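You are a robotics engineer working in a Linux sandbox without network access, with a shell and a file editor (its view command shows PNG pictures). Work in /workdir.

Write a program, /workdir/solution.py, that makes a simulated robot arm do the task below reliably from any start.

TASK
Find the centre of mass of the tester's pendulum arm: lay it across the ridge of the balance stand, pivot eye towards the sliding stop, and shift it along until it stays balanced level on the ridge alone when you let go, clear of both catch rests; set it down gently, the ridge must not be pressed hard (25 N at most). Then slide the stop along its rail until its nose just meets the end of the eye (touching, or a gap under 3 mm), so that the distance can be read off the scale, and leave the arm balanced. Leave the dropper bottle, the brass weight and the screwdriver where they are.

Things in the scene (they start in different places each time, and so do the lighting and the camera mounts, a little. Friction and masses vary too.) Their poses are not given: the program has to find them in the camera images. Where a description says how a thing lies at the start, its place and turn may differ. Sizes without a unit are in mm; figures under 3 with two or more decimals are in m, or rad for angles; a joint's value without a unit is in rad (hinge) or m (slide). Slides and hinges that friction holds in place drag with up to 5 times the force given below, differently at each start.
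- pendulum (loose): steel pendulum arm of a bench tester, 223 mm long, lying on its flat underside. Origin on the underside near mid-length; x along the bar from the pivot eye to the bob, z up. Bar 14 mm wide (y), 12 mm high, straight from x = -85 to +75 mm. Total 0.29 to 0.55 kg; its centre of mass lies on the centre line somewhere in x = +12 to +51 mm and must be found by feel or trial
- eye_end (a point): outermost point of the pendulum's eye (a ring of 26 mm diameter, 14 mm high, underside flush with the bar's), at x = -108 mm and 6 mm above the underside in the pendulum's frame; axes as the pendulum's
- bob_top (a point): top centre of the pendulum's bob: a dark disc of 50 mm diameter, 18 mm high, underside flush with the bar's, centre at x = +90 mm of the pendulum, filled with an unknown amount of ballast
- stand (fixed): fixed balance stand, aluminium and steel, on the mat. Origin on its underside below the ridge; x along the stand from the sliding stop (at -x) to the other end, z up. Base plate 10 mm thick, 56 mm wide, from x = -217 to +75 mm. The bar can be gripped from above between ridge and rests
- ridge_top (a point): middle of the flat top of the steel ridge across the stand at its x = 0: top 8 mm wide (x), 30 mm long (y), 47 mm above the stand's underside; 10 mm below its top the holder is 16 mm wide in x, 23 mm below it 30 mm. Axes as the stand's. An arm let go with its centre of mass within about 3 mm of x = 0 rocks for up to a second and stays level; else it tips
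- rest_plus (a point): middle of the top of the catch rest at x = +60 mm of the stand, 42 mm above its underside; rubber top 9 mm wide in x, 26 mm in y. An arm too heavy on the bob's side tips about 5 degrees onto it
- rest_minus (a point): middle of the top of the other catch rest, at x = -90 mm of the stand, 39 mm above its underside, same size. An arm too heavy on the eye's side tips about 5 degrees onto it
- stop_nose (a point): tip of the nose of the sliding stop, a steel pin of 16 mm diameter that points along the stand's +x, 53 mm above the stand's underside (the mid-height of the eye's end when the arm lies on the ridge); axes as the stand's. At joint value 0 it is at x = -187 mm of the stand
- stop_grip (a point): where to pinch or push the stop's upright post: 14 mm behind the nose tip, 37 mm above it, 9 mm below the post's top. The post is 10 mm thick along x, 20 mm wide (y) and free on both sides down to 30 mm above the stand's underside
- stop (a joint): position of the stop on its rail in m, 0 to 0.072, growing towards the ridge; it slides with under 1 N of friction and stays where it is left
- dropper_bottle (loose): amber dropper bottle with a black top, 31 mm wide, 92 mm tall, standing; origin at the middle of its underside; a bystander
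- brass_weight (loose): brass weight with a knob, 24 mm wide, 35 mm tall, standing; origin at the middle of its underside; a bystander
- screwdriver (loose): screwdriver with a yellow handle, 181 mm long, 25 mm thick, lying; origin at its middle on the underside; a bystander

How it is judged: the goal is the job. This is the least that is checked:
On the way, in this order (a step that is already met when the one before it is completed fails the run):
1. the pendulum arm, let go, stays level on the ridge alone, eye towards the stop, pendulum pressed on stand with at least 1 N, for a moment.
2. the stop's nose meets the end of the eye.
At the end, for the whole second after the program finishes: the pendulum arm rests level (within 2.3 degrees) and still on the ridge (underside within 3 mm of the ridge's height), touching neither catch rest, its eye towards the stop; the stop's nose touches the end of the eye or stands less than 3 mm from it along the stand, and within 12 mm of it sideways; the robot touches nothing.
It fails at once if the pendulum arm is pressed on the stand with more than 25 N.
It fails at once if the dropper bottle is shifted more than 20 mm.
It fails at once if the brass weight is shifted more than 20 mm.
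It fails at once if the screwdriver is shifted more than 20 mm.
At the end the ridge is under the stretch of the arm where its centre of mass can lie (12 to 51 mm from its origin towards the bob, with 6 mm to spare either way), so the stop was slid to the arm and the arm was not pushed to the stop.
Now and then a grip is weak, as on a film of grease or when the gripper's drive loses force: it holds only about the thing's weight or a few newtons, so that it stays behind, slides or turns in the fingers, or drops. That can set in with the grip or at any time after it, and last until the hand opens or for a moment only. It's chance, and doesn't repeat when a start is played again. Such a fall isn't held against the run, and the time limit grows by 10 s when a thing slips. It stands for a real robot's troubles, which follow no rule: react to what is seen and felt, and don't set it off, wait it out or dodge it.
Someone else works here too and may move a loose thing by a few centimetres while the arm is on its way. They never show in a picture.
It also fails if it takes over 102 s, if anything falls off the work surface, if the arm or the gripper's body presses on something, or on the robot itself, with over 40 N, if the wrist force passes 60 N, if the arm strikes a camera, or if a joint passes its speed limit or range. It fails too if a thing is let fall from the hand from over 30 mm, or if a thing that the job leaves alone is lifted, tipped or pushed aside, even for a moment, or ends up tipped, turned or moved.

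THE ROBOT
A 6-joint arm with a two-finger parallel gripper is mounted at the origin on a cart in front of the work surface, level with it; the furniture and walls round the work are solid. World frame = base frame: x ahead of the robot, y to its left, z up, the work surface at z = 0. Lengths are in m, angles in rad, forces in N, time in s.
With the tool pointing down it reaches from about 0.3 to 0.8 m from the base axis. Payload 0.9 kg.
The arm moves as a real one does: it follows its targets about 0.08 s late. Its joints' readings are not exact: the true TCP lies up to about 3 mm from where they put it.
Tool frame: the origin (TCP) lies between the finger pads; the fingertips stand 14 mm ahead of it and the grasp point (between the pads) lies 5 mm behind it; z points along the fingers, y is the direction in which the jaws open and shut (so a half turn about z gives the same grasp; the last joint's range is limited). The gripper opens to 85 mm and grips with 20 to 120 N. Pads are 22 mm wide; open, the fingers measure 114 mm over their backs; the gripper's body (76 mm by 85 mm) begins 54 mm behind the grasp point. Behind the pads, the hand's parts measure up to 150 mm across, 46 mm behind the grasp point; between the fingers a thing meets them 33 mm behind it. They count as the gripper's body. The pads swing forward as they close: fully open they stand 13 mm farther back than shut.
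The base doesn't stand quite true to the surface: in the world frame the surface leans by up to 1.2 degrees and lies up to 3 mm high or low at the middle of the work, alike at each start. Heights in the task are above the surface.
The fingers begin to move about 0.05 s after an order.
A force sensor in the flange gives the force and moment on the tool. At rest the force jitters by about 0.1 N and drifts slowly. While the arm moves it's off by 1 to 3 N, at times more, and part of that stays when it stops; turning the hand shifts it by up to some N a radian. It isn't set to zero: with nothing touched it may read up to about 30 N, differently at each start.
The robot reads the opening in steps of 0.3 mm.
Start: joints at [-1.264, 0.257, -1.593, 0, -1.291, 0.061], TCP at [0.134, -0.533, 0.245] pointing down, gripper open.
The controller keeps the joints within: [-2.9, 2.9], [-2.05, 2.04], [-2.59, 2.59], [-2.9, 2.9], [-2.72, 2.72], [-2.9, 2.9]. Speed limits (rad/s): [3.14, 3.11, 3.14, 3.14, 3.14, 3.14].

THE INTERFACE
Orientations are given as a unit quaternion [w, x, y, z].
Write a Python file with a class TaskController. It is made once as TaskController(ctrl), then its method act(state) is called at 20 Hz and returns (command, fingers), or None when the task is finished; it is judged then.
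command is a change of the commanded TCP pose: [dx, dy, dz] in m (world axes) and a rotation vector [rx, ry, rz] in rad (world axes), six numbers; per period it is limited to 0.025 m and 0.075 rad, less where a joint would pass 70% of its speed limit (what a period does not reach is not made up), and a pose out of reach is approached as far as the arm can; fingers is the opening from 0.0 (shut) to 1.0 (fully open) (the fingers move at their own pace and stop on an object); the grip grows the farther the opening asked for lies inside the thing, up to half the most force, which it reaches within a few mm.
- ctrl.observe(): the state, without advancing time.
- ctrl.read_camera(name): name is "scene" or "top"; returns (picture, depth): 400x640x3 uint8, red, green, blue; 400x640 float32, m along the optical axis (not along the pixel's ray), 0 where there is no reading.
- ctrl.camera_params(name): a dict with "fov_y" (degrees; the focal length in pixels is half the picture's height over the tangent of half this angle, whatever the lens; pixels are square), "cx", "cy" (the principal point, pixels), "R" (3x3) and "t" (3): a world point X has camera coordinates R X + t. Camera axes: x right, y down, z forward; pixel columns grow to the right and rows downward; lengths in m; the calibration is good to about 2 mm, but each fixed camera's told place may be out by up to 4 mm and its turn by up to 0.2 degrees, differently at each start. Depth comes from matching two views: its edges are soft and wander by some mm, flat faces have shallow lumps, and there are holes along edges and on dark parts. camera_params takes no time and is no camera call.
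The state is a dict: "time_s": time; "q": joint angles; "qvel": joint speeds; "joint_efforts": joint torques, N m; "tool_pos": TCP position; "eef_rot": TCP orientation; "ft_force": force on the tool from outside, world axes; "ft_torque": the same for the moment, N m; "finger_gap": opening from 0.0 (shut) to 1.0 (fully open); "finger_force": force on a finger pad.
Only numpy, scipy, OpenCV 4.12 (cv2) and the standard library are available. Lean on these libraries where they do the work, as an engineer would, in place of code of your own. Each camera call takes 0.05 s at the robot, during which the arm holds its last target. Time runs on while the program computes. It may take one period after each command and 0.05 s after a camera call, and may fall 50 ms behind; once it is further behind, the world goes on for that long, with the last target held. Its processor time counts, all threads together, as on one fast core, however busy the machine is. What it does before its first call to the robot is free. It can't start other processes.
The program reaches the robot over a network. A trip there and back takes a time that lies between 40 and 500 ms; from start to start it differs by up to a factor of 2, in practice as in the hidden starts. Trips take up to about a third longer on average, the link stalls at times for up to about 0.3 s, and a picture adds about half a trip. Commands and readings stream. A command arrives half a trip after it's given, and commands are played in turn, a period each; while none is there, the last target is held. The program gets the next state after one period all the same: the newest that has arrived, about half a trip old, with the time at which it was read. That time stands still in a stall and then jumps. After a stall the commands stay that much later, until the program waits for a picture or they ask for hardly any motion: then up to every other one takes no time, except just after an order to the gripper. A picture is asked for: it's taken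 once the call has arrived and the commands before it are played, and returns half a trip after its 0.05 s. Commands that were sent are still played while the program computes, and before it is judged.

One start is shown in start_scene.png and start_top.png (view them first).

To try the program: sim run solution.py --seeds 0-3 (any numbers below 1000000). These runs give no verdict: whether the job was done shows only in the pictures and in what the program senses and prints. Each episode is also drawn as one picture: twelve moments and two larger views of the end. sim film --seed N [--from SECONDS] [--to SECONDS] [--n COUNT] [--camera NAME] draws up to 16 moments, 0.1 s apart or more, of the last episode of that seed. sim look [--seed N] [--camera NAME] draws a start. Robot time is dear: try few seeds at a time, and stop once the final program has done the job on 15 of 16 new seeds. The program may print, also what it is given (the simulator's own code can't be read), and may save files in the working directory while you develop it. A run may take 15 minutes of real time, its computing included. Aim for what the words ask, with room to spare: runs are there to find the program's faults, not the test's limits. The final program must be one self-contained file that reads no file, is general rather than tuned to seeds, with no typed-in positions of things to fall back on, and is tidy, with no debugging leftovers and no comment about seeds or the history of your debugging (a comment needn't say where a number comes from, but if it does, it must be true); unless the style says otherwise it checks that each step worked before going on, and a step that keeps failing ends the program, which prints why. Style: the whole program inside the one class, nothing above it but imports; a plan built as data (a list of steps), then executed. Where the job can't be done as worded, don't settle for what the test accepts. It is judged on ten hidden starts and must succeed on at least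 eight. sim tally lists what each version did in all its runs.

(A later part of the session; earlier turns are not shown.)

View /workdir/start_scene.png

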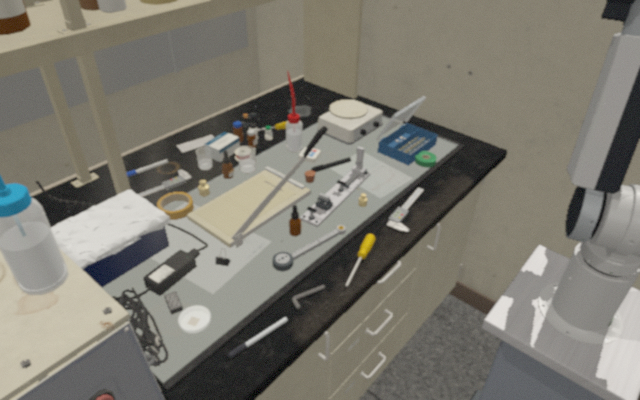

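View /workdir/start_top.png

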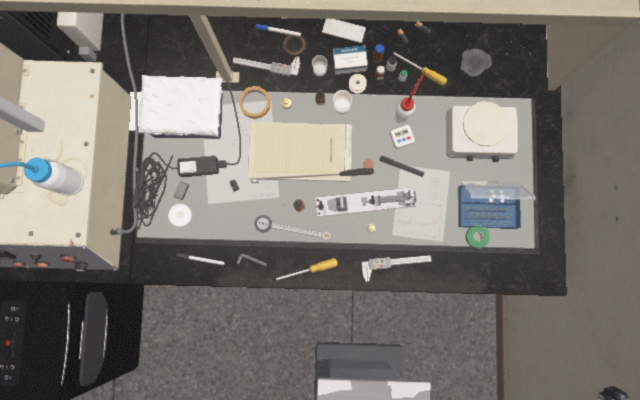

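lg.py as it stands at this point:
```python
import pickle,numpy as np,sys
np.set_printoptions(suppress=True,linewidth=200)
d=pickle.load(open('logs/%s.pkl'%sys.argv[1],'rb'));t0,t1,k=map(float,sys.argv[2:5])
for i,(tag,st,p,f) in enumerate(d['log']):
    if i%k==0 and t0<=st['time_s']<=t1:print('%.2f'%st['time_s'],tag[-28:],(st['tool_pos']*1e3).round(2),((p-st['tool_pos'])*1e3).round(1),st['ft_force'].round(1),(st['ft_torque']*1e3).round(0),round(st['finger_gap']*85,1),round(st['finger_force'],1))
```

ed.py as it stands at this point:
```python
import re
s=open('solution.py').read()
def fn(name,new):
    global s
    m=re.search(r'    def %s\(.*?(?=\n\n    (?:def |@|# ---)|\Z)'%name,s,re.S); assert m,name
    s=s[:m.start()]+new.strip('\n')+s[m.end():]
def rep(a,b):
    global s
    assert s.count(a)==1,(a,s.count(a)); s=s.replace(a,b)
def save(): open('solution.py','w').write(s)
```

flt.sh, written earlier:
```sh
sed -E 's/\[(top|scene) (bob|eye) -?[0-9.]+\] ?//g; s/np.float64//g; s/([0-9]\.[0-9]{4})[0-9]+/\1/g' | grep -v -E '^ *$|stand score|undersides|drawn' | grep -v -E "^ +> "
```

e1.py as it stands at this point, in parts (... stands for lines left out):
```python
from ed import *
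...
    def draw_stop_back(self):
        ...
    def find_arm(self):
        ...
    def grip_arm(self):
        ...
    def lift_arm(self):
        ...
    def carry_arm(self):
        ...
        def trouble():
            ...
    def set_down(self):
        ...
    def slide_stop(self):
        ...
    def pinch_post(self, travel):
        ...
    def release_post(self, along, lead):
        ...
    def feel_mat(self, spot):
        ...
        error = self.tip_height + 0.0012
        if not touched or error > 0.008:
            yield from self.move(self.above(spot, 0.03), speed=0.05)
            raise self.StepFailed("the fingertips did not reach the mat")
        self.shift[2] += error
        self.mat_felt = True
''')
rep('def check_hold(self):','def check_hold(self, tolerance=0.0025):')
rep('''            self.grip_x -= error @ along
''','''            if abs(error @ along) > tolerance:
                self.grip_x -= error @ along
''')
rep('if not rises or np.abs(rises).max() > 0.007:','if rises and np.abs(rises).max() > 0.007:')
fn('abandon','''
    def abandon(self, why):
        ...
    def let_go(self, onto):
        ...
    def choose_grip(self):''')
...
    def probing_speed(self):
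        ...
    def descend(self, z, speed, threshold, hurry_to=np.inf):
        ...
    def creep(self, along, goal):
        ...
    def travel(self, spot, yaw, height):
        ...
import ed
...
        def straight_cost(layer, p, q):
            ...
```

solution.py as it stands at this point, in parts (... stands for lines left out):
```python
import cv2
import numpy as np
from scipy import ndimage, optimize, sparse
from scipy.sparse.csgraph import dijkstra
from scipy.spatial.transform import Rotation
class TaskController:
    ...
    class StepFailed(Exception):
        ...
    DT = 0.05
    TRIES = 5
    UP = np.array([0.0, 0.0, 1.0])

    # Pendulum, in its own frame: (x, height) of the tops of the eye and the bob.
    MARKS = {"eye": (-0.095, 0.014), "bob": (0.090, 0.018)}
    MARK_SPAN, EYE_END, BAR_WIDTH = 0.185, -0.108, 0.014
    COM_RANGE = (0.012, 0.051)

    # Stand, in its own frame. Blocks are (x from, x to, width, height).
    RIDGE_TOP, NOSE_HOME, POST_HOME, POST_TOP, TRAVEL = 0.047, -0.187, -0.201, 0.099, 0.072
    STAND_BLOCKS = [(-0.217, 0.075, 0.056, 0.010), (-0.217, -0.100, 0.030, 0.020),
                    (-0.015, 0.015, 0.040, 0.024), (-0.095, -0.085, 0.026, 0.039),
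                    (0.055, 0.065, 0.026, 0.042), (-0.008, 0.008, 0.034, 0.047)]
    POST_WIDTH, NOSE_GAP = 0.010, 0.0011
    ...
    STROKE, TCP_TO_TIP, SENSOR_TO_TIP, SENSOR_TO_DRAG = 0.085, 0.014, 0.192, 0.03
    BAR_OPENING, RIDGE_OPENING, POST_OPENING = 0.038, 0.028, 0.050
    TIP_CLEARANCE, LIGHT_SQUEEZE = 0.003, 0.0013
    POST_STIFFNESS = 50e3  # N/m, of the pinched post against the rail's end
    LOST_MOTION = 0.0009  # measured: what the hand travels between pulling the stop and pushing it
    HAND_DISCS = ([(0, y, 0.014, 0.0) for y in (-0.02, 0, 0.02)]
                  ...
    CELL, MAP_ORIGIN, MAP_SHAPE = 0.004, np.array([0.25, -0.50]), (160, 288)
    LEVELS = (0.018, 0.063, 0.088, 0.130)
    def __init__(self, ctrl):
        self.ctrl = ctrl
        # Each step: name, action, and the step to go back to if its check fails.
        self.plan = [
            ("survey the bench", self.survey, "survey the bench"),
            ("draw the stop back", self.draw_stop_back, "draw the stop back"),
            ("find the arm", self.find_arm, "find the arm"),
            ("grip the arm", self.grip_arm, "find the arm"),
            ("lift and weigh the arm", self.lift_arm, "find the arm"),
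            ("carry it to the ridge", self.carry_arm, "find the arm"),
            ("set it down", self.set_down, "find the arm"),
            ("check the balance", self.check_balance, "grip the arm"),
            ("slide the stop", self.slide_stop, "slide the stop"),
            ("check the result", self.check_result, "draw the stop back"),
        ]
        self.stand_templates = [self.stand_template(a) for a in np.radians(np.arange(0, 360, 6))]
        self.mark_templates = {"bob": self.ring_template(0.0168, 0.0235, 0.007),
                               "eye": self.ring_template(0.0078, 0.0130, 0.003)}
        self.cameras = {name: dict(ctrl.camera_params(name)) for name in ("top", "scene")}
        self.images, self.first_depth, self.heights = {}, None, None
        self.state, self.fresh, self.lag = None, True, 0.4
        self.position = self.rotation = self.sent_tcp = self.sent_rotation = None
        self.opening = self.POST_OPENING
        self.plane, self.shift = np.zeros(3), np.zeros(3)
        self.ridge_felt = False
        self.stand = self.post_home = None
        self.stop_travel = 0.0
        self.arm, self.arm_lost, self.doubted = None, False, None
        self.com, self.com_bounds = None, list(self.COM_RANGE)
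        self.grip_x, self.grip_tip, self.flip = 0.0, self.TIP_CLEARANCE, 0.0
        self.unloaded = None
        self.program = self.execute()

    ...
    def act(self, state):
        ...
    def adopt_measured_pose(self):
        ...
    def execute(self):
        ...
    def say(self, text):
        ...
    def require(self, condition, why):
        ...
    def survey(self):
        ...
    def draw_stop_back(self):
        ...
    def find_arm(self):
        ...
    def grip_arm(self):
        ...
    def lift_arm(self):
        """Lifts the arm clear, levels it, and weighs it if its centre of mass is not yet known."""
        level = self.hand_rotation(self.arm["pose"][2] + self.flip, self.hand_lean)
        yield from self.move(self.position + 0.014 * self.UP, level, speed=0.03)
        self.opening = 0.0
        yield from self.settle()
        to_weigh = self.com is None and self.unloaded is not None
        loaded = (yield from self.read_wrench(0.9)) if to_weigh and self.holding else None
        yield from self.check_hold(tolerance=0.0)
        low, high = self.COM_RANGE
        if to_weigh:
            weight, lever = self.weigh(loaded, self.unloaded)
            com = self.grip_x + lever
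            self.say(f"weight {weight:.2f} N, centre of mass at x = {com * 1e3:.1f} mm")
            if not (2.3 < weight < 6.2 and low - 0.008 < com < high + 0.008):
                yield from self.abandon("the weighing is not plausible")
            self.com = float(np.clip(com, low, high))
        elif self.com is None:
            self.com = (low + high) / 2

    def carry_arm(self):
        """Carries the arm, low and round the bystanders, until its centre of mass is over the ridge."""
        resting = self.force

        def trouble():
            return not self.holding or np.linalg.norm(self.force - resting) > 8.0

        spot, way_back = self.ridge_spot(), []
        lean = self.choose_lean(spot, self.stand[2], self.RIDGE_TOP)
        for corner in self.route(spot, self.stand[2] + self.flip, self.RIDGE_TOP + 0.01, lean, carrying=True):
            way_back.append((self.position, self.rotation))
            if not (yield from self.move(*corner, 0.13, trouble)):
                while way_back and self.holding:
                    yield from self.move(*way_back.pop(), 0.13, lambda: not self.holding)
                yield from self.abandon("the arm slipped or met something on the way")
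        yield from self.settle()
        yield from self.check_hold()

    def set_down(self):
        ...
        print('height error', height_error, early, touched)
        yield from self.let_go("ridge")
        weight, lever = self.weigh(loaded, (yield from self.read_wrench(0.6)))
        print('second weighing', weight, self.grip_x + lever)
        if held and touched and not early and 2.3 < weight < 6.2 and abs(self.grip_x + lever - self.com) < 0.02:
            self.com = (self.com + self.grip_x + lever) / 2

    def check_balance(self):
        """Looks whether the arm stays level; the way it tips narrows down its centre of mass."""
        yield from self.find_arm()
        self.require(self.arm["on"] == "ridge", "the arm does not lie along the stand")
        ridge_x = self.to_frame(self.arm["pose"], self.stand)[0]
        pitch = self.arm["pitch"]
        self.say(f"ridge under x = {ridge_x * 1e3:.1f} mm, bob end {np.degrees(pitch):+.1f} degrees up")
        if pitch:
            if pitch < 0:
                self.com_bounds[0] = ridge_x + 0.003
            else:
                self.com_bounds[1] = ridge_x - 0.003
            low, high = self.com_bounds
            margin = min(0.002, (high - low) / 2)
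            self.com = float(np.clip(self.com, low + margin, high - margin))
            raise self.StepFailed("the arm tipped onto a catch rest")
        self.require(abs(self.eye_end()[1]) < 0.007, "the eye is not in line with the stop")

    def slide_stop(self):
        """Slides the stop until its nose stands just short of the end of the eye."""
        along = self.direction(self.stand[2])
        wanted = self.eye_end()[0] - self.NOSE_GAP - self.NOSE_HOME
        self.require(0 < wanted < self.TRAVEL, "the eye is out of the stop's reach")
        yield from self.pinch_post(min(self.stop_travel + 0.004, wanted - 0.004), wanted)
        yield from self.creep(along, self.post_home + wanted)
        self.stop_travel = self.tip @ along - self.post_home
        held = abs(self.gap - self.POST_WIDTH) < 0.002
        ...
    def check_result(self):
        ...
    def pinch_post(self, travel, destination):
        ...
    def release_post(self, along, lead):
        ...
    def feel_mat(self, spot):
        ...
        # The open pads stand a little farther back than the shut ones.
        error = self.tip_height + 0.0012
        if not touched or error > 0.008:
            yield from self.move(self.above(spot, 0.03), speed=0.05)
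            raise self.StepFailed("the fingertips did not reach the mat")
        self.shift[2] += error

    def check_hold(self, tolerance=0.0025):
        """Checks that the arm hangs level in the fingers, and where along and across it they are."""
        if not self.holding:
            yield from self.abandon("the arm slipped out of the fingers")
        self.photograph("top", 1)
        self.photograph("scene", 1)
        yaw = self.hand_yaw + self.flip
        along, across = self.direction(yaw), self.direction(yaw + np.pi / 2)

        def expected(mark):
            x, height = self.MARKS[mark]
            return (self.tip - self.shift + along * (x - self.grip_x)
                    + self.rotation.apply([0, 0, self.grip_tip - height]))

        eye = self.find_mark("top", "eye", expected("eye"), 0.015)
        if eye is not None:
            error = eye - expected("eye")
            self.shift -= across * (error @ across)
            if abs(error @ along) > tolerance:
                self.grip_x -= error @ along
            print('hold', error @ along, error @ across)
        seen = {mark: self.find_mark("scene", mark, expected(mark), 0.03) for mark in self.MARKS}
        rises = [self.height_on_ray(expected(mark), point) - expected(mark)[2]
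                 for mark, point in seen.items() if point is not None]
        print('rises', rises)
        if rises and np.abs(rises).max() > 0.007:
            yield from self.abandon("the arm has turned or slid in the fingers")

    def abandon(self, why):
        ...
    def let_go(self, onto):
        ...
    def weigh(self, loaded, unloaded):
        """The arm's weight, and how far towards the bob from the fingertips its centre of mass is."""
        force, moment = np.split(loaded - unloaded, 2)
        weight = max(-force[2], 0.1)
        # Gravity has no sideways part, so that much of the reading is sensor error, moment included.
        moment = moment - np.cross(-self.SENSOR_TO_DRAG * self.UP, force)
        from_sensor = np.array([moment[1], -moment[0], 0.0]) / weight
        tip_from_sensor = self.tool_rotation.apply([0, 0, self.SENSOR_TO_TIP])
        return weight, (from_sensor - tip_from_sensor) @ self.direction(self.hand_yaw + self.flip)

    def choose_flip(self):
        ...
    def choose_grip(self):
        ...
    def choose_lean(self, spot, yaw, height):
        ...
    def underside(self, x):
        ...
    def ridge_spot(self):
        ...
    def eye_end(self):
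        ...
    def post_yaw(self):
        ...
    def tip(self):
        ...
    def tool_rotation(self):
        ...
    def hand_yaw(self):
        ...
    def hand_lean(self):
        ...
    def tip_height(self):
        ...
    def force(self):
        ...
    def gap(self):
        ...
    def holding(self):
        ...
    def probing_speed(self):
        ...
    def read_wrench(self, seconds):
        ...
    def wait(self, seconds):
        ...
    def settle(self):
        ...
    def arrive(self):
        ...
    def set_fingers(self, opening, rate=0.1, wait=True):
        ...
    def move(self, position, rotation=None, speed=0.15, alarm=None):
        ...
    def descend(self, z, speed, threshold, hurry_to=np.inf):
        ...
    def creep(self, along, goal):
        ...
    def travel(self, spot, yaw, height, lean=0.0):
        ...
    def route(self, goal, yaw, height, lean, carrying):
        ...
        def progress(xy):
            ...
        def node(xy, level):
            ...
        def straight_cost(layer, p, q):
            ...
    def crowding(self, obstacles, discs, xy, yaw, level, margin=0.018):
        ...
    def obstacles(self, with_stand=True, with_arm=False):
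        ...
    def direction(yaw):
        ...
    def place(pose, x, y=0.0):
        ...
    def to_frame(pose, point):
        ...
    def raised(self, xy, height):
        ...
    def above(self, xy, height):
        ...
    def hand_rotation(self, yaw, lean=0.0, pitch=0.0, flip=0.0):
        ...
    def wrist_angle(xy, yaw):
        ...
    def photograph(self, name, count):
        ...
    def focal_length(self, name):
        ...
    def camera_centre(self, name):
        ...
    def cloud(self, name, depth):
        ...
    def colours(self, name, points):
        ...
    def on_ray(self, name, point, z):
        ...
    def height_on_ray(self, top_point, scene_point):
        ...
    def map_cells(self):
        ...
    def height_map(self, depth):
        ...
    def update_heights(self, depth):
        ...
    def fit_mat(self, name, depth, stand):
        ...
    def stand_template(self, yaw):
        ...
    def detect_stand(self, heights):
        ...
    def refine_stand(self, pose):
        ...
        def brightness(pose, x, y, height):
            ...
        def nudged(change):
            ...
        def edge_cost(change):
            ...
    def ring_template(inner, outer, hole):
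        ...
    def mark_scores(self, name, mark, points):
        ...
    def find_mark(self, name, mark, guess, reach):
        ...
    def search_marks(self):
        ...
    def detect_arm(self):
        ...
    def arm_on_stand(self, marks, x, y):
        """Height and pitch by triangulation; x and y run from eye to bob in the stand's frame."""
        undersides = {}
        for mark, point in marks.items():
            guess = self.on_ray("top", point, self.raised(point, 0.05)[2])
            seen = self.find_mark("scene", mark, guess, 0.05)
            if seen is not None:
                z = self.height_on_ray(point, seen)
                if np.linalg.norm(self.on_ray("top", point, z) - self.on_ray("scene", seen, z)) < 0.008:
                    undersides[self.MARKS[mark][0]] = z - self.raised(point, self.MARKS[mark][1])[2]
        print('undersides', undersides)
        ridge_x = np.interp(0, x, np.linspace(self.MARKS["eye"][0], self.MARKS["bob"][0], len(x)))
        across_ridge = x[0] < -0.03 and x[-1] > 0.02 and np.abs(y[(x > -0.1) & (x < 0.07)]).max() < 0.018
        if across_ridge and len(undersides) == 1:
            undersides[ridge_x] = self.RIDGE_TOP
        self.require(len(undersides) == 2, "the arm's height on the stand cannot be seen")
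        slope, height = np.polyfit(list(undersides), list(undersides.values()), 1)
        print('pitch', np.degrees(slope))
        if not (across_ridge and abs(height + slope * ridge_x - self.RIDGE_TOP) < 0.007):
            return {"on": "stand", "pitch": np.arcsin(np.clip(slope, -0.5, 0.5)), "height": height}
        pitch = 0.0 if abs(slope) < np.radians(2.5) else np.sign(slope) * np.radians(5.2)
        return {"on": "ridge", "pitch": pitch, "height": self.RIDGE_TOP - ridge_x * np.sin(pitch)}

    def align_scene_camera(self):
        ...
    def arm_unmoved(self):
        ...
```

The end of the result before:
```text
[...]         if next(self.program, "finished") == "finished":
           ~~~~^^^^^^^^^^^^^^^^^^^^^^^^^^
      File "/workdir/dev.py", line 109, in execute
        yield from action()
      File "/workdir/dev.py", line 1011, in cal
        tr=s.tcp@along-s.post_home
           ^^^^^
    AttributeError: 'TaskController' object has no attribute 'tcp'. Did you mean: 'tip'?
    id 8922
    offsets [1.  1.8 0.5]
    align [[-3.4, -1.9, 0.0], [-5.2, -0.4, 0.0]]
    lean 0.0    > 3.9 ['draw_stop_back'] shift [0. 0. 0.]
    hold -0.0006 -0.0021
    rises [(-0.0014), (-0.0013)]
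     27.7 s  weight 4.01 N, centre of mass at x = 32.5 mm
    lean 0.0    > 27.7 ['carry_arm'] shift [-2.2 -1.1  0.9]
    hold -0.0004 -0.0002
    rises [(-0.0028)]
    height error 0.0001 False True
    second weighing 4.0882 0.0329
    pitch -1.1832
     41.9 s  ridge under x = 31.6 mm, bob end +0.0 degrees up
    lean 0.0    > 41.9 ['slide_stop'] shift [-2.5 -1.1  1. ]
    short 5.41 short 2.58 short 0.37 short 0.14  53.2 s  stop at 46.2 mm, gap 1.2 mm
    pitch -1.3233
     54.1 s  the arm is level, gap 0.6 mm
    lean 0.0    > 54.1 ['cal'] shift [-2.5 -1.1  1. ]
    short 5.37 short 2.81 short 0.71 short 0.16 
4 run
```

```bash
cd /workdir; cat > cal.txt <<'E'

_B2 = TaskController
class TaskController(_B2):
    def __init__(s,ctrl):
        super().__init__(ctrl); s.plan.append(('cal',s.cal,'cal'))
    def cal(s):
        for i in range(3):
            s.photograph('top',1);s.photograph('scene',1);s.arm=s.detect_arm();print('eye',np.round(np.array(s.eye_end())*1e3,2));yield
        e0=s.eye_end()[0]; along=s.direction(s.stand[2])
        yield from s.pinch_post(s.stop_travel-.004,s.stop_travel)
        yield from s.creep(along,s.post_home+e0+.0012-s.NOSE_HOME)
        tr=s.tip@along-s.post_home
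        yield from s.release_post(along,0)
        yield from s.find_arm()
        e1=s.eye_end()[0]
        print('CAL pushed %.2f; model gap at contact %.2f (>0: true gap smaller than modelled)'%((e1-e0)*1e3,(e1-s.NOSE_HOME-tr)*1e3),s.arm['pitch'])
E
cat solution.py wrap.txt cal.txt > dev.py; sim run dev.py --seeds 6-9 > out.txt; sed -E 's/np.float64//g; s/([0-9]\.[0-9]{4})[0-9]+/\1/g' out.txt | grep -v -E "^ +> |stand score"
```

```text
seed 6: ran (112.35 s, 1.41 s of it while the program computed)
  peaks (forces smoothed over 0.04 s; joint_speed as a share of its limit): {'wrist_N': 19.4, 'joint_speed': 0.37}
  printed:
    id 7811
    offsets [-1.2 -0.8 -1.4]
    [top bob 0.98] [top eye 0.92] [scene bob 0.95] [scene eye 0.93] align [[4.5, 0.7, 0.0], [3.5, 0.3, 0.0]]
    lean 0.0    > 3.6 ['draw_stop_back'] shift [0. 0. 0.]
    [top bob 0.98] [top eye 0.92]    > 12.4 ['grip_arm'] shift [0.1 1.7 0. ]
    [top bob 0.21] [top eye 0.93]    > 23.3 ['lift_arm'] shift [ 0.1  1.7 -1.7]
     25.0 s  'lift and weigh the arm' failed: the arm slipped out of the fingers
    [top bob 0.98] [top eye 0.93]    > 26.9 ['grip_arm'] shift [ 0.1  1.7 -1.7]
    [top bob 0.17] [top eye 0.94]    > 37.1 ['lift_arm'] shift [ 0.1  1.7 -1.7]
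     38.9 s  'lift and weigh the arm' failed: the arm slipped out of the fingers
    [top bob 0.99] [top eye 0.94]    > 40.9 ['grip_arm'] shift [ 0.1  1.7 -1.7]
    [top bob 0.18] [top eye 0.94]    > 51.1 ['lift_arm'] shift [ 0.1  1.7 -1.6]
    [top eye 0.95] hold -8.2068e-05 -0.0009
    [scene eye 0.94] [scene bob 0.95] rises [(-0.0008), (0.0002)]
     53.4 s  weight 3.41 N, centre of mass at x = 21.3 mm
    lean -0.02    > 53.4 ['carry_arm'] shift [-0.9  1.6 -1.6]
    [top eye 0.85] hold -9.9353e-05 -0.0004
    [scene eye 0.88] [scene bob 0.91] rises [(-0.0004), (0.0011)]
    height error 1.1766e-05 False True
    second weighing 3.0106 0.0240
    [top bob 0.98] [top eye 0.87] [scene bob 0.90] [scene eye 0.89] undersides {0.09: (0.0428), -0.095: (0.0573)}
    pitch -4.4892
     67.1 s  ridge under x = 21.7 mm, bob end -5.2 degrees up
     67.1 s  'check the balance' failed: the arm tipped onto a catch rest
    lean 0.0    > 67.1 ['grip_arm'] shift [-1.3  1.6 -1.6]
    [top bob 0.47] [top eye 0.89]    > 74.5 ['lift_arm'] shift [-1.3  1.6 -1.6]
    [top eye 0.90] hold 0.0003 -0.0001
    [scene eye 0.86] [scene bob 0.88] rises [(-0.0013), (0.0016)]
    lean 0.0    > 76.0 ['carry_arm'] shift [-1.4  1.6 -1.6]
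    [top eye 0.92] hold -0.0001 0.0003
    [scene eye 0.85] [scene bob 0.90] rises [(-0.0014), (0.0021)]
    height error 8.9515e-05 False True
    second weighing 3.0694 0.0259
    [top bob 0.98] [top eye 0.92] [scene bob 0.91] [scene eye 0.88] undersides {0.09: (0.0486), -0.095: (0.0479)}
    pitch 0.2114
     86.6 s  ridge under x = 27.2 mm, bob end +0.0 degrees up
    lean 0.0    > 86.6 ['slide_stop'] shift [-1.1  1.6 -1.6]
    short 3.39 short 0.68 short 0.16  96.1 s  stop at 50.6 mm, gap 1.3 mm
    [top bob 0.97] [top eye 0.92] [scene bob 0.91] [scene eye 0.89] undersides {0.09: (0.0483), -0.095: (0.0482)}
    pitch 0.0400
     97.1 s  the arm is level, gap 1.3 mm
    [top bob 0.97] [top eye 0.92] [scene bob 0.91] [scene eye 0.90] undersides {0.09: (0.0483), -0.095: (0.0482)}
    pitch 0.0370
    eye [-135.17   -1.38]
    [top bob 0.97] [top eye 0.92] [scene bob 0.91] [scene eye 0.91] undersides {0.09: (0.0483), -0.095: (0.0481)}
    pitch 0.0802
    eye [-135.14   -1.33]
    [top bob 0.97] [top eye 0.92] [scene bob 0.91] [scene eye 0.91] undersides {0.09: (0.0483), -0.095: (0.0482)}
    pitch 0.0396
    eye [-135.16   -1.33]
    lean 0.0 short 6.54 short 3.87 short 1.01 short 0.21 [top bob 0.97] [top eye 0.92] [scene bob 0.92] [scene eye 0.89] undersides {0.09: (0.0484), -0.095: (0.0483)}
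    pitch 0.0291
    CAL pushed 1.35; model gap at contact 0.36 (>0: true gap smaller than modelled) 0.0
    110.0 s  done
seed 7: ran (69.7 s, 1.0 s of it while the program computed)
  peaks (forces smoothed over 0.04 s; joint_speed as a share of its limit): {'wrist_N': 17.66, 'joint_speed': 0.36}
  printed:
    id 8922
    offsets [1.  1.8 0.5]
    [top bob 0.98] [top eye 0.96] [scene bob 0.93] [scene eye 0.97] align [[-3.4, -1.9, 0.0], [-5.2, -0.4, 0.0]]
    lean 0.0    > 3.9 ['draw_stop_back'] shift [0. 0. 0.]
    [top bob 0.98] [top eye 0.96]    > 13.8 ['grip_arm'] shift [-0.1 -1.   0. ]
    [top bob 0.31] [top eye 0.96]    > 25.1 ['lift_arm'] shift [-0.1 -1.   0.9]
    [top eye 0.95] hold -0.0006 -0.0021
    [scene eye 0.94] [scene bob 0.73] rises [(-0.0015), (-0.0014)]
     27.4 s  weight 3.88 N, centre of mass at x = 34.1 mm
    lean 0.0    > 27.4 ['carry_arm'] shift [-2.3 -1.1  0.9]
    [top eye 0.94] hold -0.0001 0.0002
    [scene eye 0.91] [scene bob 0.69] rises [(-0.0019)]
    height error 0.0001 False True
    second weighing 3.6629 0.0340
    [top bob 0.96] [top eye 0.97] [scene bob 0.91] [scene eye 0.94] undersides {0.09: (0.0471), -0.095: (0.0459)}
    pitch 0.3988
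     41.6 s  ridge under x = 34.4 mm, bob end +0.0 degrees up
    lean 0.0    > 41.6 ['slide_stop'] shift [-2.  -1.2  1. ]
    short 4.85 short 2.03 short 0.29  52.1 s  stop at 43.2 mm, gap 1.4 mm
    [top bob 0.96] [top eye 0.97] [scene bob 0.91] [scene eye 0.94] undersides {0.09: (0.0471), -0.095: (0.0460)}
    pitch 0.3655
     53.0 s  the arm is level, gap 1.4 mm
    [top bob 0.96] [top eye 0.97] [scene bob 0.90] [scene eye 0.94] undersides {0.09: (0.0471), -0.095: (0.0459)}
    pitch 0.3729
    eye [-142.37   -1.44]
    [top bob 0.96] [top eye 0.97] [scene bob 0.91] [scene eye 0.94] undersides {0.09: (0.0472), -0.095: (0.0459)}
    pitch 0.4033
    eye [-142.36   -1.44]
    [top bob 0.96] [top eye 0.97] [scene bob 0.91] [scene eye 0.94] undersides {0.09: (0.0471), -0.095: (0.0459)}
    pitch 0.3718
    eye [-142.36   -1.42]
    lean 0.0 short 5.26 short 2.65 short 0.55 short 0.15 [top bob 0.97] [top eye 0.96] [scene bob 0.90] [scene eye 0.94] undersides {0.09: (0.0469), -0.095: (0.0463)}
    pitch 0.1844
    CAL pushed 1.33; model gap at contact 0.28 (>0: true gap smaller than modelled) 0.0
     67.1 s  done
seed 8: ran (80.72 s, 1.13 s of it while the program computed)
  peaks (forces smoothed over 0.04 s; joint_speed as a share of its limit): {'wrist_N': 18.54, 'joint_speed': 0.37}; upsets: ['pendulum was moved 16 mm at 16.8 s']
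  printed:
    id 1747
    offsets [-3.1 -2.4 -3.1]
    [top bob 0.98] [top eye 0.94] [scene bob 0.94] [scene eye 0.91] align [[7.5, -1.8, 0.0], [7.2, -1.5, 0.0]]
    lean 0.0    > 4.2 ['draw_stop_back'] shift [0. 0. 0.]
    [top bob 0.98] [top eye 0.94]    > 14.9 ['grip_arm'] shift [-0.   0.4  0. ]
    [top bob 0.32] [top eye 0.55] [scene bob 0.75] [scene eye 0.81]  18.8 s  'grip the arm' failed: the arm is no longer where it was seen
    [top bob 0.98] [top eye 0.93]    > 21.5 ['grip_arm'] shift [-0.   0.4  0. ]
    [top bob 0.42] [top eye 0.95]    > 33.9 ['lift_arm'] shift [-0.   0.4 -2.2]
    [top eye 0.91] hold 6.5159e-05 0.0018
    [scene eye 0.94] [scene bob 0.87] rises [(-0.0002), (0.0003)]
     36.2 s  weight 3.64 N, centre of mass at x = 36.7 mm
    lean -0.21    > 36.2 ['carry_arm'] shift [ 1.7 -0.4 -2.2]
    [top eye 0.92] hold 2.5141e-05 -0.0004
    [scene eye 0.82] [scene bob 0.81] rises [(-0.0003), (7.6024e-05)]
    height error 0.0001 False True
    second weighing 3.7338 0.0333
    [top bob 0.97] [top eye 0.95] [scene bob 0.91] [scene eye 0.89] undersides {0.09: (0.0483), -0.095: (0.0482)}
    pitch 0.0222
     52.3 s  ridge under x = 36.8 mm, bob end +0.0 degrees up
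    lean 0.0    > 52.3 ['slide_stop'] shift [ 1.3 -0.4 -2. ]
    short 3.72 short 0.93 short 0.18  63.0 s  stop at 41.0 mm, gap 1.3 mm
    [top bob 0.97] [top eye 0.95] [scene bob 0.91] [scene eye 0.88] undersides {0.09: (0.0483), -0.095: (0.0484)}
    pitch -0.0342
     64.0 s  the arm is level, gap 1.3 mm
    [top bob 0.97] [top eye 0.95] [scene bob 0.91] [scene eye 0.89] undersides {0.09: (0.0483), -0.095: (0.0484)}
    pitch -0.0339
    eye [-144.73    1.47]
    [top bob 0.97] [top eye 0.95] [scene bob 0.91] [scene eye 0.89] undersides {0.09: (0.0483), -0.095: (0.0485)}
    pitch -0.0734
    eye [-144.73    1.49]
    [top bob 0.97] [top eye 0.95] [scene bob 0.91] [scene eye 0.88] undersides {0.09: (0.0483), -0.095: (0.0485)}
    pitch -0.0820
    eye [-144.74    1.46]
    lean 0.0 short 6.32 short 3.6 short 0.82 short 0.22 [top bob 0.97] [top eye 0.95] [scene bob 0.90] [scene eye 0.87] undersides {0.09: (0.0481), -0.095: (0.0498)}
    pitch -0.5201
    CAL pushed 1.03; model gap at contact 0.05 (>0: true gap smaller than modelled) 0.0
     78.1 s  done
seed 9: ran (89.79 s, 1.18 s of it while the program computed)
  peaks (forces smoothed over 0.04 s; joint_speed as a share of its limit): {'wrist_N': 16.48, 'joint_speed': 0.48}; upsets: ['pendulum was moved 22 mm at 14.0 s']
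  printed:
    id 0570
    offsets [1.5 2.5 1.5]
    [top bob 0.98] [top eye 0.95] [scene bob 0.94] [scene eye 0.96] align [[-9.0, 2.5, 0.0], [-9.0, 2.5, 0.0]]
    lean 0.0    > 3.5 ['draw_stop_back'] shift [0. 0. 0.]
    [top bob 0.98] [top eye 0.95]    > 12.3 ['grip_arm'] shift [ 0.1 -1.2  0. ]
    [top bob 0.07] [top eye 0.16] [scene bob 0.06] [scene eye 0.07]  15.9 s  'grip the arm' failed: the arm is no longer where it was seen
    [top bob 0.98] [top eye 0.91]    > 18.5 ['grip_arm'] shift [ 0.1 -1.2  0. ]
    [top bob 0.13] [top eye 0.91]    > 29.1 ['lift_arm'] shift [ 0.1 -1.2 -3.7]
    [top eye 0.94] hold -0.0001 -0.0053
    [scene eye 0.96] [scene bob 0.94] rises [(-0.0022), (0.0005)]
     31.4 s  weight 3.93 N, centre of mass at x = 29.7 mm
    lean 0.0    > 31.4 ['carry_arm'] shift [-5.2 -0.1 -3.7]
    [top eye 0.93] hold 0.0008 0.0006
    [scene eye 0.90] [scene bob 0.87] rises [(-0.0010), (-0.0007)]
    height error 0.0003 False True
    second weighing 4.0994 0.0279
    [top bob 0.97] [top eye 0.91] [scene bob 0.90] [scene eye 0.93] undersides {0.09: (0.0417), -0.095: (0.0550)}
    pitch -4.0957
     44.6 s  ridge under x = 29.5 mm, bob end -5.2 degrees up
     44.6 s  'check the balance' failed: the arm tipped onto a catch rest
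    lean 0.0    > 44.6 ['grip_arm'] shift [-4.5 -0.1 -3.3]
    [top bob 0.32] [top eye 0.92]    > 51.5 ['lift_arm'] shift [-4.5 -0.1 -3.3]
    [top eye 0.93] hold 0.0009 0.0001
    [scene eye 0.87] [scene bob 0.88] rises [(-0.0028), (0.0005)]
    lean 0.0    > 52.8 ['carry_arm'] shift [-4.4 -0.1 -3.3]
    [top eye 0.91] hold -0.0001 -4.6324e-05
    [scene eye 0.81] [scene bob 0.87] rises [(-0.0016), (0.0007)]
    height error 0.0002 False True
    second weighing 4.1795 0.0278
    [top bob 0.97] [top eye 0.91] [scene bob 0.89] [scene eye 0.93] undersides {0.09: (0.0470), -0.095: (0.0438)}
    pitch 0.9850
     63.9 s  ridge under x = 35.6 mm, bob end +0.0 degrees up
    lean 0.0    > 63.9 ['slide_stop'] shift [-4.4 -0.1 -3.3]
    short 5.39 short 2.58 short 0.39 short 0.13  74.1 s  stop at 42.2 mm, gap 1.2 mm
    [top bob 0.97] [top eye 0.92] [scene bob 0.89] [scene eye 0.93] undersides {0.09: (0.0469), -0.095: (0.0439)}
    pitch 0.9257
     75.0 s  the arm is level, gap 1.2 mm
    [top bob 0.97] [top eye 0.91] [scene bob 0.89] [scene eye 0.92] undersides {0.09: (0.0469), -0.095: (0.0439)}
    pitch 0.9159
    eye [-143.62   -0.78]
    [top bob 0.97] [top eye 0.92] [scene bob 0.89] [scene eye 0.92] undersides {0.09: (0.0469), -0.095: (0.0440)}
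    pitch 0.8995
    eye [-143.62   -0.76]
    [top bob 0.97] [top eye 0.91] [scene bob 0.89] [scene eye 0.92] undersides {0.09: (0.0469), -0.095: (0.0439)}
    pitch 0.9465
    eye [-143.62   -0.74]
    lean 0.0 short 5.49 short 3.17 short 0.73 short 0.19 [top bob 0.97] [top eye 0.92] [scene bob 0.90] [scene eye 0.95] undersides {0.09: (0.0466), -0.095: (0.0446)}
    pitch 0.6172
    CAL pushed 1.05; model gap at contact 0.04 (>0: true gap smaller than modelled) 0.0
     87.3 s  done
seed 6 drawn, picture: /workdir/pics/film_23_6.png
seed 7 drawn, picture: /workdir/pics/film_23_7.png
seed 8 drawn, picture: /workdir/pics/film_23_8.png
seed 9 drawn, picture: /workdir/pics/film_23_9.png
4 run
```

```bash
cd /workdir; python3 lg.py 7811 22.8 24.4 2|cut -c1-140; python3 lg.py 7811 36.6 38.3 2|cut -c1-140;python3 lg.py 7811 50.6 52.2 2|cut -c1-140; cat > e5.py <<'E'
from ed import *
rep('''        from_sensor = np.array([moment[1], -moment[0], 0.0]) / weight
''','''        from_sensor = np.array([moment[1], -moment[0], 0.0]) / weight
        # The base leans a little; gravity is square to the mat.
        from_sensor[:2] += self.SENSOR_TO_TIP * self.plane[:2]
''')
rep("self.check_hold(tolerance=0.0)","self.check_hold()")
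rep("def check_hold(self, tolerance=0.0025):","def check_hold(self):")
rep("if abs(error @ along) > tolerance:","if abs(error @ along) > 0.0025:")
fn('check_balance','''
    def check_balance(self):
        """Looks whether the arm stays level; the way it tips narrows down its centre of mass."""
        yield from self.find_arm()
        self.require(self.arm["on"] == "ridge", "the arm does not lie along the stand")
        ridge_x = self.to_frame(self.arm["pose"], self.stand)[0]
        pitch, sag = self.arm["pitch"], self.arm["sag"]
        self.say(f"ridge under x = {ridge_x * 1e3:.1f} mm, bob end {np.degrees(pitch or sag):+.1f} degrees up")
        if pitch:
            self.com_bounds[int(pitch > 0)] = ridge_x - np.sign(pitch) * self.BALANCE_RANGE
            low, high = self.com_bounds
            if low > high:
                low, high = self.com_bounds = [high - 0.001, low + 0.001]
            margin = min(0.0015, (high - low) / 2)
            self.com = float(np.clip(self.com, low + margin, high - margin))
            raise self.StepFailed("the arm tipped onto a catch rest")
        if abs(sag) > np.radians(1.1) and self.state["time_s"] < self.LAST_REFINEMENT:
            self.com = ridge_x - np.sign(sag) * self.BALANCE_RANGE
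            raise self.StepFailed("the arm is only just balanced")
        self.com = ridge_x
        self.require(abs(self.eye_end()[1]) < 0.006, "the eye is not in line with the stop")
''')
rep("    COM_RANGE = (0.012, 0.051)\n","    COM_RANGE, BALANCE_RANGE = (0.012, 0.051), 0.003\n")
rep("    TRIES = 5\n","    TRIES = 5\n    LAST_REFINEMENT = 58.0  # s; after this there is no time to improve a balance that holds\n")
rep('''        if across_ridge and len(undersides) == 1:''','''        both_seen = len(undersides) == 2
        if across_ridge and len(undersides) == 1:''')
rep('''        return {"on": "ridge", "pitch": pitch, "height": self.RIDGE_TOP - ridge_x * np.sin(pitch)}''','''        return {"on": "ridge", "pitch": pitch, "sag": slope if both_seen else 0.0,
                "height": self.RIDGE_TOP - ridge_x * np.sin(pitch)}''')
save()
E
python3 e5.py
cat > drop.txt <<'E'

_B2 = TaskController
class TaskController(_B2):
    """test only: lets the arm go once at a chosen point of the carry"""
    def __init__(s,ctrl):
        super().__init__(ctrl); s.k=None
    def act(s,st):
        r=super().act(st)
        if r is None: return r
        if s.k is None and s.cur==['carry_arm']:
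            x,y=s.to_frame(s.stand,s.position-s.shift);h=s.position[2]-s.above(s.position,0)[2]
            mode=MODES.get(s.id,0); d=np.linalg.norm(s.position[:2]-s.shift[:2]-s.ridge_spot())
            if [h<.02 and d<.2, h>.06, h>.06 and d<.03, h>.06 and d<.004][mode]: s.k=8; print('DROP',mode,x,y,h,st['time_s'])
        if s.k: s.k-=1; return r[0],.22
        return r
MODES={'7988':0,'5152':1,'4269':2,'2064':3}
E
cat solution.py wrap.txt drop.txt > dev.py; sim run dev.py --seeds 2-5 > out.txt; bash flt.sh < out.txt
```

```text
22.83 grip_arm/set_fingers/wait [580.84 349.37  23.85] [ -0.1   0.2 -14.7] [-6.2  1.1  2.3] [ -29.  645. -117.] 15.7 1.9
22.93 grip_arm/set_fingers/wait [581.12 349.51  24.02] [ -0.4   0.1 -14.8] [-6.4  0.2 12.6] [ -19.  226. -118.] 11.9 61.9
23.03 grip_arm/set_fingers/wait [581.12 349.5   24.02] [ -0.4   0.1 -14.8] [-6.4  0.1 12.7] [ -20.  229. -111.] 11.9 61.9
23.13 grip_arm/set_fingers/wait [581.1 349.5  23.9] [ -0.4   0.1 -14.7] [-5.4  0.5  5.7] [  23.   63. -134.] 11.9 61.5
23.23 grip_arm/set_fingers/wait [581.06 349.47  23.85] [ -0.4   0.1 -14.7] [-5.5  0.3  3.6] [   8.   71. -114.] 12.5 45.0
23.32 lift_arm/move [581.05 349.48  23.84] [ -0.3   0.1 -14.3] [-5.5  0.4  2.3] [  29.   53. -120.] 12.5 42.4
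23.43 lift_arm/move [581.05 349.46  23.84] [ -0.3   0.1 -11.6] [-5.6  0.4  2.4] [  41.   61. -113.] 12.5 42.1
23.52 lift_arm/move [581.06 349.47  23.84] [-0.4  0.1 -7.7] [-5.6  0.3  2.5] [  38.   47. -132.] 12.5 42.1
23.63 lift_arm/move [581.06 349.46  23.84] [-0.4  0.1 -3.7] [-5.5  0.6  2.3] [  26.   56. -120.] 12.5 42.1
23.72 lift_arm/move [580.87 349.35  23.84] [-0.2  0.2 -1. ] [-5.6  0.8  1.6] [  97.    3. -103.] 12.5 42.0
23.83 lift_arm/settle/wait [579.2  348.23  26.2 ] [ 1.5  1.4 -3. ] [-6.   0.6 -2.7] [  6. 145. -74.] 12.5 38.1
23.93 lift_arm/settle/wait [579.06 348.15  31.19] [ 1.6  1.4 -8. ] [-5.5  0.2 -1.4] [  3. 146. -96.] 12.5 20.3
24.03 lift_arm/settle/wait [579.34 348.34  35.38] [  1.4   1.3 -12.2] [-5.4  0.4  0.6] [ -5. 163. -91.] 0.6 0.0
24.13 lift_arm/settle/wait [579.98 348.76  36.94] [  0.7   0.8 -13.8] [-5.7  0.1  0.7] [ -5. 159. -89.] 0.0 0.0
24.23 lift_arm/settle/wait [580.22 348.91  37.21] [  0.5   0.7 -14. ] [-6.1 -0.1  0.5] [  -1.  177. -102.] 0.0 0.0
24.33 lift_arm/settle/wait [580.47 349.09  37.47] [  0.2   0.5 -14.3] [-5.7 -0.1  0.4] [  -1.  161. -100.] 0.0 0.0
36.61 grip_arm/set_fingers/wait [579.9  348.47  23.87] [ -0.2   0.2 -14.7] [-5.8  0.1  0.9] [-14. 144. -87.] 19.5 0.0
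36.69 grip_arm/set_fingers/wait [580.05 348.53  23.97] [ -0.4   0.1 -14.8] [-7.2 -1.5  9.8] [-304.  416. -105.] 12.2 45.4
36.81 grip_arm/set_fingers/wait [580.11 348.58  24.02] [ -0.4   0.1 -14.8] [-5.7  0.2 12.4] [ -17.  170. -122.] 11.9 61.9
36.91 grip_arm/set_fingers/wait [580.08 348.56  23.91] [ -0.4   0.1 -14.7] [-5.1  0.5  5.9] [  12.   57. -110.] 11.9 61.5
36.99 grip_arm/set_fingers/wait [580.03 348.54  23.83] [ -0.3   0.1 -14.7] [-5.2  0.1  2.6] [  -1.  106. -105.] 12.5 39.9
37.11 grip_arm/set_fingers/wait [580.02 348.53  23.82] [ -0.3   0.1 -14.6] [-4.9  0.3  1.6] [  17.   51. -119.] 12.8 36.9
37.21 lift_arm/move [580.03 348.52  23.81] [ -0.3   0.1 -13.2] [-5.2  0.4  1.6] [  16.   76. -118.] 12.8 36.8
37.31 lift_arm/move [580.02 348.52  23.81] [-0.3  0.1 -9.7] [-5.3  0.4  1.6] [   5.   73. -119.] 12.8 36.8
37.41 lift_arm/move [580.03 348.53  23.83] [-0.3  0.1 -5.6] [-5.3  0.4  1.8] [  20.   69. -107.] 12.8 36.8
37.51 lift_arm/move [580.01 348.53  23.82] [-0.3  0.1 -2.1] [-5.   0.5  1.4] [ 61.  27. -96.] 12.8 36.8
37.60 lift_arm/move [578.65 347.62  24.52] [ 1.   1.  -1.3] [-5.7  0.8 -2.4] [ 17. 145. -90.] 12.8 35.5
37.71 lift_arm/settle/wait [578.1  347.24  29.11] [ 1.6  1.4 -5.9] [-6.  -0.1 -1.4] [   7.  135. -114.] 12.8 25.9
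37.81 lift_arm/settle/wait [578.32 347.4   34.01] [  1.4   1.3 -10.8] [-5.9  0.2  0.4] [  7. 185. -88.] 5.5 0.0
37.90 lift_arm/settle/wait [578.64 347.61  36.49] [  1.1   1.1 -13.3] [-5.7  0.1  0.5] [  1. 148. -95.] 0.0 0.0
38.01 lift_arm/settle/wait [579.09 347.87  37.07] [  0.6   0.8 -13.9] [-5.6  0.   0.6] [  14.  153. -111.] 0.0 0.0
38.08 lift_arm/settle/wait [579.28 348.02  37.27] [  0.4   0.6 -14.1] [-5.6  0.1  0.7] [  -4.  157. -101.] 0.0 0.0
38.21 lift_arm/settle/wait [579.56 348.18  37.53] [  0.1   0.5 -14.4] [-5.8  0.2 -0.1] [  1. 182. -97.] 0.0 0.0
50.61 grip_arm/set_fingers [573.32 346.48  23.92] [ -0.3   0.2 -14.7] [-5.5  0.2  1.2] [ 12. 139. -89.] 23.8 0.0
50.71 grip_arm/set_fingers/wait [573.27 346.47  23.71] [ -0.2   0.2 -14.5] [-4.3 -0.6  3. ] [  16. -966. -124.] 14.0 4.2
50.81 grip_arm/set_fingers/wait [573.38 346.59  23.88] [ -0.3   0.1 -14.7] [-6.   0.4 12.7] [-42. 228. -92.] 11.9 61.9
50.91 grip_arm/set_fingers/wait [573.39 346.59  23.9 ] [ -0.4   0.1 -14.7] [-6.1  0.3 13. ] [-17. 228. -96.] 11.9 61.9
51.00 grip_arm/set_fingers/wait [573.4  346.59  23.89] [ -0.4   0.1 -14.7] [-6.1  0.1 13.1] [ -27.  226. -113.] 11.9 61.9
51.10 lift_arm/move [573.38 346.59  23.88] [ -0.3   0.1 -14.3] [-5.9  0.3 12.8] [ -22.  222. -109.] 11.9 61.9
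51.19 lift_arm/move [573.39 346.59  23.89] [ -0.4   0.1 -11.7] [-5.8  0.1 12.8] [ -34.  230. -104.] 11.9 61.9
51.31 lift_arm/move [573.4  346.59  23.9 ] [-0.4  0.1 -7.7] [-5.8  0.1 12.9] [-20. 231. -96.] 11.9 61.9
51.40 lift_arm/move [573.38 346.58  23.88] [-0.3  0.1 -3.7] [-6.   0.2 13.2] [ -19.  215. -117.] 11.9 61.9
51.51 lift_arm/move [572.98 346.33  23.99] [ 0.1  0.4 -1.2] [-5.6  0.6 -2.6] [ 22. 104. -70.] 11.9 60.1
51.60 lift_arm/settle/wait [571.56 345.37  25.92] [ 1.5  1.3 -2.7] [-5.4  0.8 -2.9] [ 37. 153. -69.] 11.9 60.1
51.70 lift_arm/settle/wait [571.3  345.2   30.76] [ 1.7  1.5 -7.6] [-5.   0.1 -2.4] [ 34. 152. -90.] 11.9 60.1
51.81 lift_arm/settle/wait [571.43 345.3   34.88] [  1.6   1.4 -11.7] [-5.6  0.5 -2.2] [ 30. 173. -91.] 11.9 60.1
51.90 lift_arm/settle/wait [572.04 345.68  36.23] [  1.   1. -13.] [-5.7  0.6 -2.4] [  37.  179. -102.] 11.9 60.1
52.00 lift_arm/settle/wait [572.37 345.91  36.63] [  0.7   0.8 -13.4] [-5.8  0.3 -2.7] [  25.  169. -104.] 11.9 60.1
52.10 lift_arm/settle/wait [572.61 346.07  36.89] [  0.4   0.6 -13.7] [-5.9  0.6 -2.7] [ 44. 169. -85.] 11.9 60.1
seed 2: ran (71.63 s, 0.77 s of it while the program computed)
  peaks (forces smoothed over 0.04 s; joint_speed as a share of its limit): {'wrist_N': 22.94, 'joint_speed': 0.36}; upsets: ['pendulum was moved 19 mm at 14.5 s']
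  printed:
    id 7988
    offsets [-6.6 -6.2 -6.2]
    align [[-8.9, 6.5, 0.0], [-9.6, 8.6, 0.0]]
    lean 0.0    > 3.6 ['draw_stop_back'] shift [0. 0. 0.]
     16.5 s  'grip the arm' failed: the arm is no longer where it was seen
    hold 3.3976e-05 -0.0030
    rises [(-0.0019), (0.0015)]
     32.9 s  weight 4.67 N, centre of mass at x = 39.6 mm
    lean 0.0    > 32.9 ['carry_arm'] shift [-3.2 -1.5 -4.5]
    DROP 0 0.1755 0.0619 0.0180 34.35
     35.7 s  'carry it to the ridge' failed: the arm slipped or met something on the way
    hold -0.0002 0.0001
    rises [(-0.0023), (0.0015)]
    lean 0.0    > 46.2 ['carry_arm'] shift [-3.1 -1.5 -4.5]
    hold -0.0002 0.0005
    rises [(-0.0051), (-0.0009)]
    height error 0.0008 False True
    second weighing 4.5034 0.0383
    pitch 0.7390
     58.3 s  ridge under x = 40.0 mm, bob end +0.7 degrees up
    lean 0.0    > 58.3 ['slide_stop'] shift [-2.5 -1.6 -3.6]
    short 4.87 short 2.06 short 0.31 short 0.1  68.3 s  stop at 37.8 mm, gap 1.2 mm
    pitch 0.8908
     69.2 s  the arm is level, gap 1.2 mm
     69.2 s  done
seed 3: ran (74.69 s, 0.87 s of it while the program computed)
  peaks (forces smoothed over 0.04 s; joint_speed as a share of its limit): {'wrist_N': 19.57, 'joint_speed': 0.3}; upsets: ['pendulum was moved 25 mm at 11.0 s']
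  printed:
    id 5152
    offsets [-3.  -1.3 -2.4]
    align [[2.6, 4.8, 0.0], [1.9, 4.6, 0.0]]
    lean 0.0    > 3.4 ['draw_stop_back'] shift [0. 0. 0.]
    hold 0.0001 0.0006
    rises [(-0.0019)]
     23.9 s  weight 3.16 N, centre of mass at x = 22.4 mm
    lean -0.02    > 23.9 ['carry_arm'] shift [ 0.6  3.4 -4.4]
    DROP 1 0.1027 0.1126 0.0617 26.5083
     28.4 s  'carry it to the ridge' failed: the arm slipped or met something on the way
     37.2 s  'grip the arm' failed: the fingers did not close on the bar
     46.2 s  'grip the arm' failed: the fingers did not close on the bar
     55.1 s  'grip the arm' failed: the fingers did not close on the bar
     64.0 s  'grip the arm' failed: the fingers did not close on the bar
     73.1 s  'grip the arm' failed: the fingers did not close on the bar
     73.1 s  giving up: 'grip the arm' failed 5 times
seed 4: ran (46.86 s, 0.8 s of it while the program computed)
  peaks (forces smoothed over 0.04 s; joint_speed as a share of its limit): {'wrist_N': 17.73, 'joint_speed': 0.32}
  printed:
    id 4269
    offsets [-4.5 -3.4 -4.5]
    align [[5.4, -1.5, 0.0], [6.1, -1.2, 0.0]]
    lean 0.0    > 3.9 ['draw_stop_back'] shift [0. 0. 0.]
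    hold 0.0003 0.0046
    rises [(-0.0012), (-0.0006)]
     28.9 s  weight 4.74 N, centre of mass at x = 29.4 mm
    lean 0.0    > 28.9 ['carry_arm'] shift [ 4.4  1.  -1.3]
    DROP 2 0.0286 0.0145 0.0629 34.7083
     36.2 s  'carry it to the ridge' failed: the arm slipped out of the fingers
     38.0 s  'find the arm' failed: the arm is not seen
     40.4 s  'find the arm' failed: the arm is not seen
     41.7 s  'find the arm' failed: the arm is not seen
     42.9 s  'find the arm' failed: the arm is not seen
     44.2 s  'find the arm' failed: the arm is not seen
     44.2 s  giving up: 'find the arm' failed 5 times
seed 5: ran (88.99 s, 0.98 s of it while the program computed)
  peaks (forces smoothed over 0.04 s; joint_speed as a share of its limit): {'wrist_N': 21.94, 'joint_speed': 0.38}
  printed:
    id 2064
    offsets [4.3 5.3 3.6]
    align [[5.4, 1.0, 0.0], [5.3, 0.4, 0.0]]
    lean 0.0    > 3.4 ['draw_stop_back'] shift [0. 0. 0.]
     24.0 s  'lift and weigh the arm' failed: the arm slipped out of the fingers
    hold 0.0005 0.0013
    rises [(0.0007)]
     38.4 s  weight 5.14 N, centre of mass at x = 46.2 mm
    lean 0.0    > 38.4 ['carry_arm'] shift [ 1.2 -0.9 -2.9]
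    DROP 3 -0.0515 0.0027 0.0630 42.0167
    hold 0.0114 -0.0132
    rises []
    height error 0.0032 False True
    second weighing 6.3910 -0.0397
    pitch -4.7721
     49.7 s  ridge under x = 38.4 mm, bob end -5.2 degrees up
     49.7 s  'check the balance' failed: the arm tipped onto a catch rest
    lean 0.0    > 49.7 ['grip_arm'] shift [-12.   -0.1  -2.9]
     55.3 s  'grip the arm' failed: the fingers met something on the way down
    pitch -4.5899
    lean 0.0    > 57.6 ['grip_arm'] shift [-12.   -0.1  -2.9]
     63.1 s  'grip the arm' failed: the fingers met something on the way down
    pitch -4.5684
    lean 0.0    > 65.8 ['grip_arm'] shift [-12.   -0.1  -2.9]
     71.2 s  'grip the arm' failed: the fingers met something on the way down
    pitch -4.6025
    lean 0.0    > 73.9 ['grip_arm'] shift [-12.   -0.1  -2.9]
     79.5 s  'grip the arm' failed: the fingers met something on the way down
    pitch -4.6171
    lean 0.0    > 82.2 ['grip_arm'] shift [-12.   -0.1  -2.9]
     87.5 s  'grip the arm' failed: the fingers met something on the way down
     87.5 s  giving up: 'grip the arm' failed 5 times
4 run
```

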